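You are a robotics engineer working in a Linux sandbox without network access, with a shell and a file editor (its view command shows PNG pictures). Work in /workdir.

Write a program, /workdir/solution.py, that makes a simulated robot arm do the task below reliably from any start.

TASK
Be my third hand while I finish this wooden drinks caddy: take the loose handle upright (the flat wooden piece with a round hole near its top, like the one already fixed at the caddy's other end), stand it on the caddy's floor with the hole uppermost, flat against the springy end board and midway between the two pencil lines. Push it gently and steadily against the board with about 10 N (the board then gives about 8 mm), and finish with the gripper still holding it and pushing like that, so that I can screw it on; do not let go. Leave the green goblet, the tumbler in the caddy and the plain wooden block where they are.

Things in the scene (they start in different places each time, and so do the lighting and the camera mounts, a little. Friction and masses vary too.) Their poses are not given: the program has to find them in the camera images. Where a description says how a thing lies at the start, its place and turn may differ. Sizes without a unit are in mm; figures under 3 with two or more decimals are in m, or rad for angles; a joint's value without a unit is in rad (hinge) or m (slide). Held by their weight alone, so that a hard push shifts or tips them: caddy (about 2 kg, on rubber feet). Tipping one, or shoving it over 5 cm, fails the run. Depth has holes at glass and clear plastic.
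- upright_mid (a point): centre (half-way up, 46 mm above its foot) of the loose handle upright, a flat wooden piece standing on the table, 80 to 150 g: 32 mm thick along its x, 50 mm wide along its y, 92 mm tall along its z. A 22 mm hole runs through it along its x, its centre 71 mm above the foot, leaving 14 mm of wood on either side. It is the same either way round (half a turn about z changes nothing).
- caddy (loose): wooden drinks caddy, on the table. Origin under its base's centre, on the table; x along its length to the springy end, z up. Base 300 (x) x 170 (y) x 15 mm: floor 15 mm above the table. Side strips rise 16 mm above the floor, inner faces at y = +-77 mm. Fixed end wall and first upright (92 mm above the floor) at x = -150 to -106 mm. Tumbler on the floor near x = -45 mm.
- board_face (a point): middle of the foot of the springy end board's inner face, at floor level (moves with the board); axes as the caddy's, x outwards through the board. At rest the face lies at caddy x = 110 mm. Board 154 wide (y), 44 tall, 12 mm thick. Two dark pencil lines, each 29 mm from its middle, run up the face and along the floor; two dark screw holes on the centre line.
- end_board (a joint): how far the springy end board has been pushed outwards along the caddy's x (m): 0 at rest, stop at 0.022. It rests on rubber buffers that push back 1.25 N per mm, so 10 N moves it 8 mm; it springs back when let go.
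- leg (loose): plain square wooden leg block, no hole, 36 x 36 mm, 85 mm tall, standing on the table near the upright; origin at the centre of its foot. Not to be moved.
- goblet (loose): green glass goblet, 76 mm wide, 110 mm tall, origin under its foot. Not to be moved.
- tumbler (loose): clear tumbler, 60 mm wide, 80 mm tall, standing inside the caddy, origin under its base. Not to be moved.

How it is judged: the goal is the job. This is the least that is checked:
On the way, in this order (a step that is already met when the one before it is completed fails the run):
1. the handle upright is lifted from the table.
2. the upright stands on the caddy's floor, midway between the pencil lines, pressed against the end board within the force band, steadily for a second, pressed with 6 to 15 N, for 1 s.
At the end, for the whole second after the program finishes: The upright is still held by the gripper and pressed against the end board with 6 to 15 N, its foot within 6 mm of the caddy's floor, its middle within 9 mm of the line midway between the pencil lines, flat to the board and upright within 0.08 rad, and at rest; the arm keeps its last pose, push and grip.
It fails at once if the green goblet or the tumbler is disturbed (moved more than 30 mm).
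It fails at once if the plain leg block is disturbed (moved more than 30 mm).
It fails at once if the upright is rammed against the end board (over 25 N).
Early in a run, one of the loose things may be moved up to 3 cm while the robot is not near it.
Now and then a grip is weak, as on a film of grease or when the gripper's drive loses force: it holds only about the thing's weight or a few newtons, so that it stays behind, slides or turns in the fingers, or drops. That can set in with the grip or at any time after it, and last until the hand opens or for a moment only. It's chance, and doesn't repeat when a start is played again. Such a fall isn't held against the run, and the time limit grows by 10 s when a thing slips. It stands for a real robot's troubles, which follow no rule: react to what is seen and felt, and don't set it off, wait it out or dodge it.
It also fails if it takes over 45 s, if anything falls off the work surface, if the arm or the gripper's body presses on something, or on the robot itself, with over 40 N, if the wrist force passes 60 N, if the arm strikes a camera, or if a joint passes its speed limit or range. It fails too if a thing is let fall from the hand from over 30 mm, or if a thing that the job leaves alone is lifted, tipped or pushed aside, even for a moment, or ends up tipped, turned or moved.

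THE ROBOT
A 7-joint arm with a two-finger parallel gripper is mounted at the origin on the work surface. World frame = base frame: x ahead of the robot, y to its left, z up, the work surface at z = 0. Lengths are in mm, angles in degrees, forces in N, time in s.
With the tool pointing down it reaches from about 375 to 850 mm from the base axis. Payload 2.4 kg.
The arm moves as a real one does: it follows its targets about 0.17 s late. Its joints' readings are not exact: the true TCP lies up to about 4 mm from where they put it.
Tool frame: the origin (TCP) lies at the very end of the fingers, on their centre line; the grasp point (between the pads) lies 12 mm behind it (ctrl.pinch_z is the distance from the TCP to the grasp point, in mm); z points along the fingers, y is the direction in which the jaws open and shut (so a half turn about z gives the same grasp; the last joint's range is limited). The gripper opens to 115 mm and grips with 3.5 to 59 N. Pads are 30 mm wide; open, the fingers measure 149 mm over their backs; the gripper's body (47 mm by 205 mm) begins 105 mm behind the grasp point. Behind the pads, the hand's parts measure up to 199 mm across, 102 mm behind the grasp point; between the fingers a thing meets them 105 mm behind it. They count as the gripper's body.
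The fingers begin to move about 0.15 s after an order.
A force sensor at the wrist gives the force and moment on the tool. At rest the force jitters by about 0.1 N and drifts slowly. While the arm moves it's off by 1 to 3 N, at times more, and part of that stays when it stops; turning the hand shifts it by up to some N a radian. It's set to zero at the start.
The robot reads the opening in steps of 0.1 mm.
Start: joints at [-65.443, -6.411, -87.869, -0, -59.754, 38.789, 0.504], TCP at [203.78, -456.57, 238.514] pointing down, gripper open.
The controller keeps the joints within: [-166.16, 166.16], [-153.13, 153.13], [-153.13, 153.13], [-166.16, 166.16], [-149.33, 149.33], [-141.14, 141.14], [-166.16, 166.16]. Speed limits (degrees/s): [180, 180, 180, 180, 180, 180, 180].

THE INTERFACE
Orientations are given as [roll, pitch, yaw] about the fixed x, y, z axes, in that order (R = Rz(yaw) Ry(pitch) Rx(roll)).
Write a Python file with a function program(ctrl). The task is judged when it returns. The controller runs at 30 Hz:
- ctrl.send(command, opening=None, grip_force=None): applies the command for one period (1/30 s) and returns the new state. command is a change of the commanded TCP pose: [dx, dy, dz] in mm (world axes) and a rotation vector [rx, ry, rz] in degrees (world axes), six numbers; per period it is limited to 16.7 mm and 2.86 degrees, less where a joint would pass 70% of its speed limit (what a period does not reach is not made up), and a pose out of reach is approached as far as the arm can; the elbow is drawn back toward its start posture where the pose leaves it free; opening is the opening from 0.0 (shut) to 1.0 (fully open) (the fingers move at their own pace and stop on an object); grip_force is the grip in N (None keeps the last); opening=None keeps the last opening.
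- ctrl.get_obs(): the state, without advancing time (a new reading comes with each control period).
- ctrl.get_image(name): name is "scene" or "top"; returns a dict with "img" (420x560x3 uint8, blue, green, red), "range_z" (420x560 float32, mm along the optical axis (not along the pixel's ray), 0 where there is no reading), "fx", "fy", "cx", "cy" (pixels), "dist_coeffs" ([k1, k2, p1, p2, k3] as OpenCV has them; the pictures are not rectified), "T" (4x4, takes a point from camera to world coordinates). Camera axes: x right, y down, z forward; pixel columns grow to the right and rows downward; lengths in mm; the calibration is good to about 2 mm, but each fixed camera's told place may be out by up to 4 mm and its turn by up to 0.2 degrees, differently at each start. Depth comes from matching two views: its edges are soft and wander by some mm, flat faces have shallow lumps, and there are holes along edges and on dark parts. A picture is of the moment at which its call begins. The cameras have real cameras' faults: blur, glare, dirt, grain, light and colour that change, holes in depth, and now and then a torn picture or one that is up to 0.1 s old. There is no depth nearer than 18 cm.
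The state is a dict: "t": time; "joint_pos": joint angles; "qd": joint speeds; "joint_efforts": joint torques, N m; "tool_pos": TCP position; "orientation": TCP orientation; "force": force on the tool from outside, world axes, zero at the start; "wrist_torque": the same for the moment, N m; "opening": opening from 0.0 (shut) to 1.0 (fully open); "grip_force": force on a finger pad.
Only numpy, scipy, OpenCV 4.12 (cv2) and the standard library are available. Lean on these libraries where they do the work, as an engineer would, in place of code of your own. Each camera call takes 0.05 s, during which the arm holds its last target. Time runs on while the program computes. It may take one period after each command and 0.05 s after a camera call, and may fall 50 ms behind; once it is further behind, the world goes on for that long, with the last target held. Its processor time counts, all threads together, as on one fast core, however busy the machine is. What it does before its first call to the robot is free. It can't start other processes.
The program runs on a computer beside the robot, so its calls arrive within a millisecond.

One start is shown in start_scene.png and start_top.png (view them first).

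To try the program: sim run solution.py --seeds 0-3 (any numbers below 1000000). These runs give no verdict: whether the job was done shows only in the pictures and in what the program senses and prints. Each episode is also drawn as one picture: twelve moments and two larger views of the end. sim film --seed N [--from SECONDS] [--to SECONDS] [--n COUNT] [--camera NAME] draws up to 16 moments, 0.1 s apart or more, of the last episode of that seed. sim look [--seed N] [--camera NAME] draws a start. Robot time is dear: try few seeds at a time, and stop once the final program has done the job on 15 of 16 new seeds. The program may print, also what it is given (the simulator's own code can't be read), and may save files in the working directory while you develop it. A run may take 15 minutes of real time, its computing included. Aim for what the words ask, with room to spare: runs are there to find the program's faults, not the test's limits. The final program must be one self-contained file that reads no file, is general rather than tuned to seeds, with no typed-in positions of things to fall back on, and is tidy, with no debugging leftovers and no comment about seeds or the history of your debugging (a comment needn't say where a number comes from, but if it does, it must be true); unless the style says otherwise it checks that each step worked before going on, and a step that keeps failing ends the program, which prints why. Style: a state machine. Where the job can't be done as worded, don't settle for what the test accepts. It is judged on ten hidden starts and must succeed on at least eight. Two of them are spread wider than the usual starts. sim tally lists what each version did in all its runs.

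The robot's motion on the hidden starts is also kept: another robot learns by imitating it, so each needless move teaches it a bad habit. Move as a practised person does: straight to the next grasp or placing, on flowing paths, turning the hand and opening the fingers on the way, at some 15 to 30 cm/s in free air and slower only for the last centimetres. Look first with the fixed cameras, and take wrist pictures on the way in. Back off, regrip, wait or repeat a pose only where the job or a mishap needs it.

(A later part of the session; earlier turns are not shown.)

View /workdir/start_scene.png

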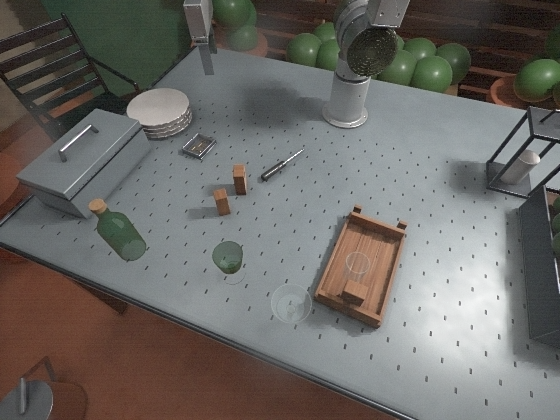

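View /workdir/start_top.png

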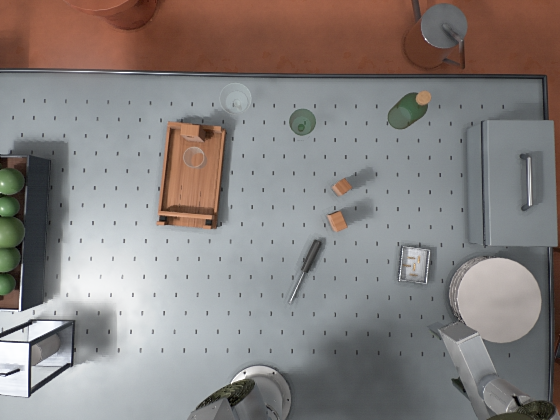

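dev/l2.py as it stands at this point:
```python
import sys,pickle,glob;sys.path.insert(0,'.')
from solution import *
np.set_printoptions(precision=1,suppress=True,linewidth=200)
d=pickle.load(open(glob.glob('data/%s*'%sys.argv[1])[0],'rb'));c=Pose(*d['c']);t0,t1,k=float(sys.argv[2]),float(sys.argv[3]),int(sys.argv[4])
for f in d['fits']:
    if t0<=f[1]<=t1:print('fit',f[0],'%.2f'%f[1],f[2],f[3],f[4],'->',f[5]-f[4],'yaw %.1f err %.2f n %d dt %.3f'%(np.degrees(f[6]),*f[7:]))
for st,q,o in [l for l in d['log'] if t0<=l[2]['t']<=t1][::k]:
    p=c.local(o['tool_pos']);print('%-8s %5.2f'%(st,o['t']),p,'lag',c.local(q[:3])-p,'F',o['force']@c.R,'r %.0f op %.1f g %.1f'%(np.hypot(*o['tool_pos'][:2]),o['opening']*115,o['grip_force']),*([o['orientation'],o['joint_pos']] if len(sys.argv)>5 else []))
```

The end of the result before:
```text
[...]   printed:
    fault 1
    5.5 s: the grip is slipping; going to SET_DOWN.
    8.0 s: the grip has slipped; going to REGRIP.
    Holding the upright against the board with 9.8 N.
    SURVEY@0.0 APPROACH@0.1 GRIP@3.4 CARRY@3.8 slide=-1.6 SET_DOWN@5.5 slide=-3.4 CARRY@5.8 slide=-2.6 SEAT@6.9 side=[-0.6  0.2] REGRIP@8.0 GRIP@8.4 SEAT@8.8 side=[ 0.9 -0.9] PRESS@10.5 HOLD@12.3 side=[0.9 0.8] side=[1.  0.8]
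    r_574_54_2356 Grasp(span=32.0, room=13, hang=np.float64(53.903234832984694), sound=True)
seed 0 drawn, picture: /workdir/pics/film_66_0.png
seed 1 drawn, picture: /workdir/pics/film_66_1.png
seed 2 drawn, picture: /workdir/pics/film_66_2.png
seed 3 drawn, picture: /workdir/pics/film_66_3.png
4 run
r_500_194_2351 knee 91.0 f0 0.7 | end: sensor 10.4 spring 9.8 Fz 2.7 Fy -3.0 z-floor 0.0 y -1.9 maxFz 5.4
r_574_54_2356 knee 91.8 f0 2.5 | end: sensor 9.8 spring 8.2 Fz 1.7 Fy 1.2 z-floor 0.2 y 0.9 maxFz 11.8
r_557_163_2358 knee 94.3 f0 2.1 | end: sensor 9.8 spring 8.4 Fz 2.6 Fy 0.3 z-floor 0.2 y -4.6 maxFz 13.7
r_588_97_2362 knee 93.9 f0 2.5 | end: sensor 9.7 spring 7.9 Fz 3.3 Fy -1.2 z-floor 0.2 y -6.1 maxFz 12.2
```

```bash
cd /workdir; python3 dev/l2.py r_588_97_2362 6 14.4 4; python3 dev/l2.py r_574_54_2356 8.7 11.5 3;python3 dev/l2.py r_500_194_2351 1.5 4 4
```

```text
fit SET_DOWN 6.45 U 1 [522.8 117.5  94.2] -> [ -0.2  -0.4 -27.4] yaw -21.4 err 0.41 n 519 dt 0.012
fit SET_DOWN 7.03 U 1 [522.1 121.2  75.8] -> [-1.7 -2.3  0.6] yaw -21.3 err 0.48 n 528 dt 0.008
fit CARRY 7.12 U 1 [523.6 121.4  80.1] -> [-2.7 -2.5  0.7] yaw -21.3 err 0.46 n 530 dt 0.012
fit CARRY 7.20 C 1 [588.9  96.8   0. ] -> [-0.3  0.2  0. ] yaw 158.9 err 0.63 n 916 dt 0.024
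fit SEAT 7.90 U 1 [521.9 122.3  76.6] -> [-2.  -2.1  0. ] yaw -21.2 err 0.40 n 543 dt 0.008
fit GRIP 9.48 U 1 [523.7 135.4  61. ] -> [-11.9 -10.1   0. ] yaw 164.4 err 0.43 n 290 dt 0.012
fit GRIP 9.48 C 1 [588.5  97.    0. ] -> [-0.   0.1  0. ] yaw 158.9 err 0.63 n 893 dt 0.024
fit SEAT 10.37 U 1 [510.1 128.9  61.4] -> [-2.5 -3.8  0. ] yaw -21.1 err 0.33 n 396 dt 0.008
fit GRIP 11.78 U 1 [531.6 136.7  61. ] -> [-20.7 -10.4   0. ] yaw 161.5 err 0.28 n 244 dt 0.012
fit GRIP 11.78 C 1 [588.5  97.1   0. ] -> [-0.  0.  0.] yaw 158.8 err 0.63 n 889 dt 0.016
fit SEAT 12.67 U 1 [510.5 130.7  61.2] -> [-4.5 -3.7  0. ] yaw -21.1 err 0.35 n 382 dt 0.008
CARRY     6.02 [ 52.4  43.9 109.8] lag [ 13.8 -30.6  -8.6] F [ 1.   0.4 -1.7] r 529 op 31.7 g 40.0
SET_DOWN  6.15 [ 64.   19.3 107.5] lag [  6.5 -16.7 -12.5] F [ 1.  -1.  -0.4] r 532 op 34.3 g 0.0
SET_DOWN  6.28 [ 68.9   7.2 102.7] lag [ 2.2 -6.1 -9. ] F [ 0.7  6.3 10.9] r 534 op 31.4 g 40.0
SET_DOWN  6.42 [ 68.6   4.7 102.7] lag [ 2.5 -3.6 -9. ] F [ 0.6  8.3 25.2] r 536 op 31.4 g 40.0
SET_DOWN  6.60 [69.4  2.5 98.5] lag [ 0.5 -0.6  0.1] F [ 0.8  2.4 -1.5] r 536 op 31.8 g 16.8
SET_DOWN  6.73 [69.5  1.9 98.1] lag [0.4 0.  6.4] F [ 0.   0.7 -2.2] r 537 op 31.8 g 16.7
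SET_DOWN  6.87 [ 69.8   1.2 102. ] lag [ 0.1  0.7 12.4] F [ 0.1  0.2 -1.2] r 537 op 31.8 g 16.7
SET_DOWN  7.00 [ 70.9   1.8 109.4] lag [-1.   0.2  8.8] F [ 0.3  0.8 -1.8] r 536 op 31.8 g 16.7
CARRY     7.23 [ 70.3   1.2 117.4] lag [-0.1  0.4  0.7] F [ 0.7  1.  -1.4] r 536 op 31.8 g 16.7
CARRY     7.37 [ 70.5   1.1 117.6] lag [ 1.  -1.  -3.7] F [ 0.8  0.4 -1.4] r 536 op 31.8 g 16.7
CARRY     7.50 [ 70.6   1.2 117.4] lag [ 1.1 -1.2 -6.4] F [ 0.7  0.5 -1.4] r 536 op 31.8 g 16.7
CARRY     7.63 [ 71.    1.4 114.6] lag [ 0.9 -1.3 -3.6] F [ 0.4  0.7 -2.2] r 536 op 31.8 g 16.7
SEAT      7.77 [ 70.9   1.2 113.2] lag [ 1.  -1.1 -2.3] F [ 0.5  0.6 -1.9] r 536 op 31.8 g 16.7
SEAT      7.90 [ 71.3   0.6 112.6] lag [ 1.4 -0.5 -2.5] F [ 0.8  1.  -1.9] r 536 op 31.8 g 16.7
SEAT      8.08 [ 72.5   0.2 110.8] lag [ 2.4 -0.4 -3.3] F [ 0.5  0.5 -1. ] r 535 op 31.8 g 16.7
SEAT      8.22 [ 74.5  -0.1 107.6] lag [ 3.2 -1.3 -3.9] F [ 0.3  0.9 -1.5] r 534 op 31.8 g 16.7
SEAT      8.35 [ 77.9  -0.8 102.9] lag [ 2.7 -1.6 -2.8] F [ 0.3  0.4 -1.5] r 531 op 31.8 g 16.7
SEAT      8.48 [81.  -1.6 98.6] lag [ 1.4 -0.9 -0.6] F [-0.5  0.7 -1.9] r 529 op 31.8 g 16.7
SEAT      8.62 [82.  -2.2 97.7] lag [ 0.8 -0.3 -0.9] F [0.  1.9 0.5] r 529 op 31.8 g 16.7
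REGRIP    8.75 [82.2 -2.6 97.5] lag [ 0.6  0.1 -0.1] F [-0.3  1.4  0.7] r 529 op 31.8 g 16.7
REGRIP    8.88 [82.9 -2.7 97.1] lag [-0.1  0.1  0.2] F [ 0.1  0.9 -0.5] r 528 op 41.3 g 0.0
REGRIP    9.02 [82.9 -2.7 97.3] lag [-0.   0.2  0. ] F [ 0.   0.8 -0.3] r 528 op 55.7 g 0.0
REGRIP    9.15 [82.8 -2.7 97.3] lag [ 0.   0.2 -6.5] F [-0.2  1.  -0.3] r 528 op 57.9 g 0.0
REGRIP    9.28 [81.4 -3.7 94.1] lag [  1.4   1.2 -18.5] F [-0.   1.2  0.3] r 530 op 58.0 g 0.0
REGRIP    9.42 [82.  -3.3 80.6] lag [  0.8   0.7 -11.6] F [ 0.6  0.7 -0.5] r 529 op 58.0 g 0.0
GRIP      9.60 [83.6 -2.1 69.7] lag [-0.8 -0.4 -0.7] F [ 0.2  1.1 -0.8] r 527 op 58.0 g 0.0
GRIP      9.73 [82.6 -2.8 69.7] lag [ 0.2  0.3 -0.7] F [ 0.4  0.9 -0.4] r 529 op 46.5 g 0.0
GRIP      9.87 [82.5 -2.8 69.5] lag [ 0.3  0.3 -0.5] F [ 0.1  0.4 -1.1] r 529 op 31.7 g 40.0
SEAT     10.00 [82.6 -2.9 69.5] lag [0.3 0.4 1.6] F [0.4 0.6 0.4] r 529 op 31.7 g 40.0
SEAT     10.13 [82.6 -2.9 69.5] lag [0.3 0.4 5. ] F [ 0.1  0.8 -1.4] r 529 op 31.7 g 40.0
SEAT     10.27 [83.  -2.6 69.5] lag [-0.2  0.1  5. ] F [-0.3  0.6 -0.7] r 528 op 31.9 g 7.3
SEAT     10.45 [84.1 -1.8 71.4] lag [-1.2 -0.4  2.7] F [ 0.5  0.7 -1.3] r 527 op 31.9 g 7.2
SEAT     10.58 [83.4 -2.3 72.9] lag [-0.4 -0.2  0.2] F [ 0.1  1.1 -1.3] r 528 op 31.9 g 7.2
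SEAT     10.72 [83.4 -2.4 73. ] lag [-0.5 -1.6 -1.2] F [ 0.4  0.7 -1. ] r 528 op 31.8 g 7.2
SEAT     10.85 [83.6 -3.3 73.3] lag [-0.8 -1.3 -2.7] F [ 0.4  1.2 -1.8] r 528 op 31.7 g 40.0
SEAT     10.98 [83.6 -4.1 73. ] lag [-0.6 -0.2 -3.1] F [ 0.1  0.7 -1.7] r 529 op 31.7 g 40.0
REGRIP   11.12 [83.4 -4.2 72.9] lag [-0.4 -0.1 -0.3] F [2.2 2.3 8.8] r 529 op 31.7 g 40.0
REGRIP   11.25 [83.3 -4.3 72.9] lag [-0.3  0.  -0.3] F [2.8 2.3 0.5] r 529 op 32.2 g 0.1
REGRIP   11.38 [83.1 -4.5 72.4] lag [-0.2  0.1  0.3] F [ 0.5  1.7 -0.7] r 529 op 45.1 g 0.0
REGRIP   11.52 [83.1 -4.5 72.2] lag [-0.1  0.2  0.3] F [-0.1  0.6 -1. ] r 529 op 56.7 g 0.0
REGRIP   11.65 [82.7 -4.8 72.6] lag [ 0.3  0.4 -2.9] F [-0.1  0.6 -0.1] r 530 op 57.9 g 0.0
GRIP     11.78 [82.7 -4.8 72. ] lag [ 0.3  0.4 -3. ] F [-0.2  0.6  0. ] r 530 op 58.0 g 0.0
GRIP     11.97 [81.9 -5.3 71.1] lag [ 1.   1.  -2.1] F [0.2 0.5 0.1] r 531 op 53.8 g 0.0
GRIP     12.10 [82.2 -5.1 70.4] lag [ 0.8  0.8 -1.4] F [ 0.1  0.5 -0.5] r 530 op 38.6 g 0.0
SEAT     12.23 [82.7 -4.8 69.9] lag [ 0.3  0.5 -0.5] F [0.2 0.6 1.3] r 530 op 31.7 g 40.0
SEAT     12.37 [82.6 -4.8 69.9] lag [0.3 0.5 3.8] F [0.6 0.5 1.9] r 530 op 31.7 g 40.0
SEAT     12.50 [82.6 -4.8 69.9] lag [0.3 0.5 5. ] F [0.4 0.7 1.8] r 530 op 31.7 g 40.0
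SEAT     12.63 [83.9 -3.8 69.9] lag [-0.9 -0.3  4.7] F [-0.   1.1 -0.8] r 528 op 31.7 g 40.0
SEAT     12.82 [84.  -3.8 72.3] lag [-1.   0.1  1.6] F [ 0.4  0.5 -1.2] r 528 op 31.7 g 40.0
SEAT     12.95 [83.6 -4.1 73.2] lag [-1.3 -0.4 -0.5] F [ 0.2  1.1 -1.5] r 529 op 31.7 g 40.0
SEAT     13.08 [83.  -4.6 73.9] lag [-1.8 -1.1 -2.4] F [ 0.3  0.8 -2.1] r 529 op 31.7 g 40.0
SEAT     13.22 [81.5 -5.3 74.2] lag [-0.4 -0.1 -3.6] F [ 0.3  0.9 -1.5] r 531 op 31.7 g 40.0
SEAT     13.35 [81.9 -5.2 72. ] lag [-0.7  0.1 -2.2] F [ 0.6  0.9 -2.1] r 531 op 31.7 g 40.0
SEAT     13.48 [81.3 -5.6 71.4] lag [-0.2  0.5 -2.2] F [ 0.5  1.  -1.4] r 531 op 31.7 g 40.0
SEAT     13.62 [81.2 -5.6 70.8] lag [ 0.   0.5 -2.3] F [ 0.3  0.7 -1.3] r 531 op 31.7 g 40.0
SEAT     13.75 [80.5 -6.1 70.4] lag [ 0.7  1.  -2.5] F [ 0.3  0.6 -1.7] r 532 op 31.7 g 40.0
PRESS    13.88 [80.2 -6.3 69.9] lag [ 1.1  1.2 -0.4] F [0.6 0.5 4. ] r 533 op 31.7 g 40.0
PRESS    14.02 [80.3 -6.3 69.8] lag [2.9 1.2 0. ] F [0.7 0.9 6.1] r 532 op 31.7 g 40.0
PRESS    14.15 [80.3 -6.3 69.8] lag [6.2 1.2 0.1] F [ 0.3 -0.  10.7] r 532 op 31.7 g 40.0
PRESS    14.28 [80.5 -6.3 69.8] lag [9.3 1.2 0. ] F [-2.1  0.5  7.8] r 532 op 31.7 g 40.0
fit SEAT 9.31 U 1 [489.9  47.4  63.9] -> [-0.9  0.8  0. ] yaw 4.2 err 0.39 n 284 dt 0.008
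GRIP      8.71 [83.9  0.8 68.9] lag [ 0.3 -0.2  0.1] F [-0.3  0.2 -1.1] r 493 op 42.6 g 0.0
GRIP      8.81 [83.9  0.7 68.9] lag [ 0.3 -0.   0.1] F [-0.1  0.6 -0.7] r 493 op 31.7 g 40.1
SEAT      8.91 [83.8  0.7 68.9] lag [ 0.3 -0.   1. ] F [ 0.   0.2 -1. ] r 493 op 31.7 g 40.0
SEAT      9.01 [84.   0.6 69. ] lag [0.1 0.  4. ] F [-0.1  0.2 -2.6] r 493 op 31.7 g 40.0
SEAT      9.11 [83.8  0.6 70.2] lag [ 0.4 -0.   3.7] F [-0.5 -0.2 -2.4] r 493 op 31.7 g 40.0
SEAT      9.21 [84.5  0.6 71.1] lag [-0.4 -0.   2.7] F [ 0.2  0.3 -1.9] r 493 op 31.7 g 40.0
SEAT      9.31 [84.9  0.7 71.8] lag [-0.8 -0.1  1.8] F [ 0.5  0.3 -2.2] r 492 op 31.7 g 40.0
SEAT      9.46 [84.2  0.6 72.9] lag [-0.2 -0.1  0.1] F [ 0.3  0.2 -2.2] r 493 op 31.7 g 40.0
SEAT      9.56 [84.1  0.6 73.1] lag [-0.2  0.  -1. ] F [-0.   0.5 -2. ] r 493 op 31.7 g 40.0
SEAT      9.66 [84.   0.6 73.1] lag [-0.6  0.2 -2. ] F [-0.   0.2 -2.2] r 493 op 31.7 g 40.0
SEAT      9.76 [84.1  0.6 73.1] lag [-0.9  0.3 -2.8] F [-0.1  0.2 -2.1] r 493 op 31.7 g 40.0
SEAT      9.86 [84.   0.6 72.8] lag [-0.9  0.3 -3.1] F [ 0.1  0.2 -2. ] r 493 op 31.7 g 40.0
SEAT      9.96 [84.7  0.6 71.4] lag [-1.6  0.3 -2.3] F [ 0.3  0.3 -2.2] r 492 op 31.7 g 40.0
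SEAT     10.06 [83.9  0.6 70.7] lag [-0.8  0.3 -2.1] F [ 0.1 -0.1 -1.9] r 493 op 31.7 g 40.0
SEAT     10.16 [83.2  0.6 70. ] lag [-0.1  0.3 -1.9] F [-0.1  0.1 -2.2] r 494 op 31.7 g 40.0
SEAT     10.26 [82.4  0.6 69.7] lag [ 0.7  0.3 -2.1] F [-0.1  0.8 -1.9] r 495 op 31.7 g 40.0
SEAT     10.36 [81.9  0.6 69.3] lag [ 1.2  0.3 -2.3] F [ 0.1  0.7 -2.1] r 495 op 31.7 g 40.0
SEAT     10.46 [81.4  0.6 69.1] lag [ 1.7  0.3 -2.5] F [ 0.6  0.4 -1.9] r 496 op 31.7 g 40.0
PRESS    10.56 [81.3  0.5 68.9] lag [ 2.2  0.4 -0.4] F [ 0.5 -0.1  2.9] r 496 op 31.7 g 40.0
PRESS    10.66 [81.3  0.5 68.9] lag [3.8 0.3 0. ] F [0.4 0.1 5.5] r 496 op 31.7 g 40.0
PRESS    10.76 [81.4  0.5 68.8] lag [6.2 0.4 0.1] F [-0.1 -0.3  9.8] r 496 op 31.7 g 40.0
PRESS    10.86 [81.6  0.5 68.9] lag [8.5 0.3 0. ] F [-1.6 -0.3  7.6] r 496 op 31.7 g 40.0
PRESS    10.96 [82.5  0.6 68.9] lag [10.1  0.3 -0. ] F [-2.2 -0.2  6.3] r 495 op 31.7 g 40.0
PRESS    11.06 [85.3  0.7 68.9] lag [ 9.6  0.2 -0. ] F [-2.1 -0.1  6.3] r 492 op 31.7 g 40.0
PRESS    11.16 [87.7  0.8 68.9] lag [ 9.5  0.1 -0. ] F [-2.4  0.1  5.5] r 489 op 31.7 g 40.0
PRESS    11.26 [90.1  0.9 68.9] lag [ 9.3 -0.  -0. ] F [-2.3  0.2  5.4] r 487 op 31.7 g 40.0
PRESS    11.36 [91.6  0.9 68.9] lag [10.1 -0.  -0. ] F [-3.3 -0.1  4.3] r 486 op 31.7 g 40.0
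PRESS    11.46 [93.3  0.9 69. ] lag [10.4 -0.  -0.1] F [-4.9 -0.2  2.4] r 484 op 31.7 g 40.0
fit APPROACH 2.67 U 1 [ 526.8 -218.5   46. ] -> [0.5 0.5 0. ] yaw -142.5 err 0.51 n 1122 dt 0.008
fit GRIP 3.73 U 1 [ 527.3 -217.9   46. ] -> [-0.4 -0.4  0. ] yaw -140.7 err 0.49 n 999 dt 0.008
fit GRIP 3.73 C 1 [504.1 196.7   0. ] -> [-3.5 -2.7  0. ] yaw 154.8 err 0.73 n 1045 dt 0.024
APPROACH  1.51 [-111.1  528.6  178. ] lag [-20.  -37.3 -14.6] F [ 0.4 -0.4 -0.9] r 500 op 64.7 g 0.0
APPROACH  1.64 [-125.5  497.4  165.1] lag [-22.4 -37.6 -12.2] F [ 0.3 -0.   1. ] r 506 op 65.9 g 0.0
APPROACH  1.77 [-140.8  466.1  153.2] lag [-24.  -37.7 -10.8] F [ 2.4 -0.4 -1. ] r 515 op 66.0 g 0.0
APPROACH  1.91 [-157.8  434.9  142.7] lag [-23.5 -37.2 -10.6] F [ 1.3  1.1 -0.5] r 529 op 66.0 g 0.0
APPROACH  2.04 [-174.3  404.5  132.1] lag [-19.5 -30.1  -7.9] F [ 1.5  0.3 -1. ] r 543 op 66.0 g 0.0
APPROACH  2.17 [-187.7  379.9  123.2] lag [-12.  -16.6  -2.6] F [ 3.5  1.6 -0.8] r 557 op 66.0 g 0.0
APPROACH  2.31 [-195.3  366.2  118.2] lag [-5.5 -4.7  1.8] F [ 3.1  1.3 -0. ] r 565 op 66.0 g 0.0
APPROACH  2.44 [-197.6  362.1  117. ] lag [-3.2 -0.6  3. ] F [ 3.5  2.6 -1.2] r 567 op 66.0 g 0.0
APPROACH  2.58 [-198.3  361.4  117.2] lag [-2.5  0.   2.8] F [ 3.3  4.3 -0.2] r 568 op 66.0 g 0.0
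APPROACH  2.76 [-198.4  361.3  117.2] lag [-2.4  0.1  2.8] F [ 2.9  4.1 -1.2] r 568 op 66.0 g 0.0
APPROACH  2.89 [-198.4  361.3  117.2] lag [-2.4 -0.2  1.6] F [ 2.7  5.9 -0.3] r 568 op 66.0 g 0.0
APPROACH  3.02 [-198.7  361.1  116.7] lag [-2.4 -0.4 -5.3] F [ 2.7  5.9 -0.1] r 568 op 66.0 g 0.0
APPROACH  3.16 [-201.4  360.5  113.7] lag [  0.4   0.1 -17.4] F [ 2.7  5.9 -0.2] r 571 op 66.0 g 0.0
APPROACH  3.29 [-201.8  360.3   99.7] lag [  0.8   0.3 -22. ] F [ 2.7  5.6 -0.4] r 571 op 66.0 g 0.0
APPROACH  3.42 [-200.4  360.4   80.6] lag [ -0.7   0.3 -18. ] F [ 3.1  6.  -0.5] r 570 op 66.0 g 0.0
APPROACH  3.56 [-199.9  360.5   64.9] lag [-1.1  0.2 -9.7] F [ 2.3  6.2 -1.5] r 570 op 66.0 g 0.0
APPROACH  3.69 [-200.1  360.6   56.6] lag [-0.9  0.1 -2.6] F [ 2.8  5.8 -1.2] r 570 op 66.0 g 0.0
GRIP      3.88 [-201.5  360.7   54.8] lag [ 0.4  0.  -0.8] F [ 2.6  5.7 -0.6] r 571 op 64.6 g 0.0
```

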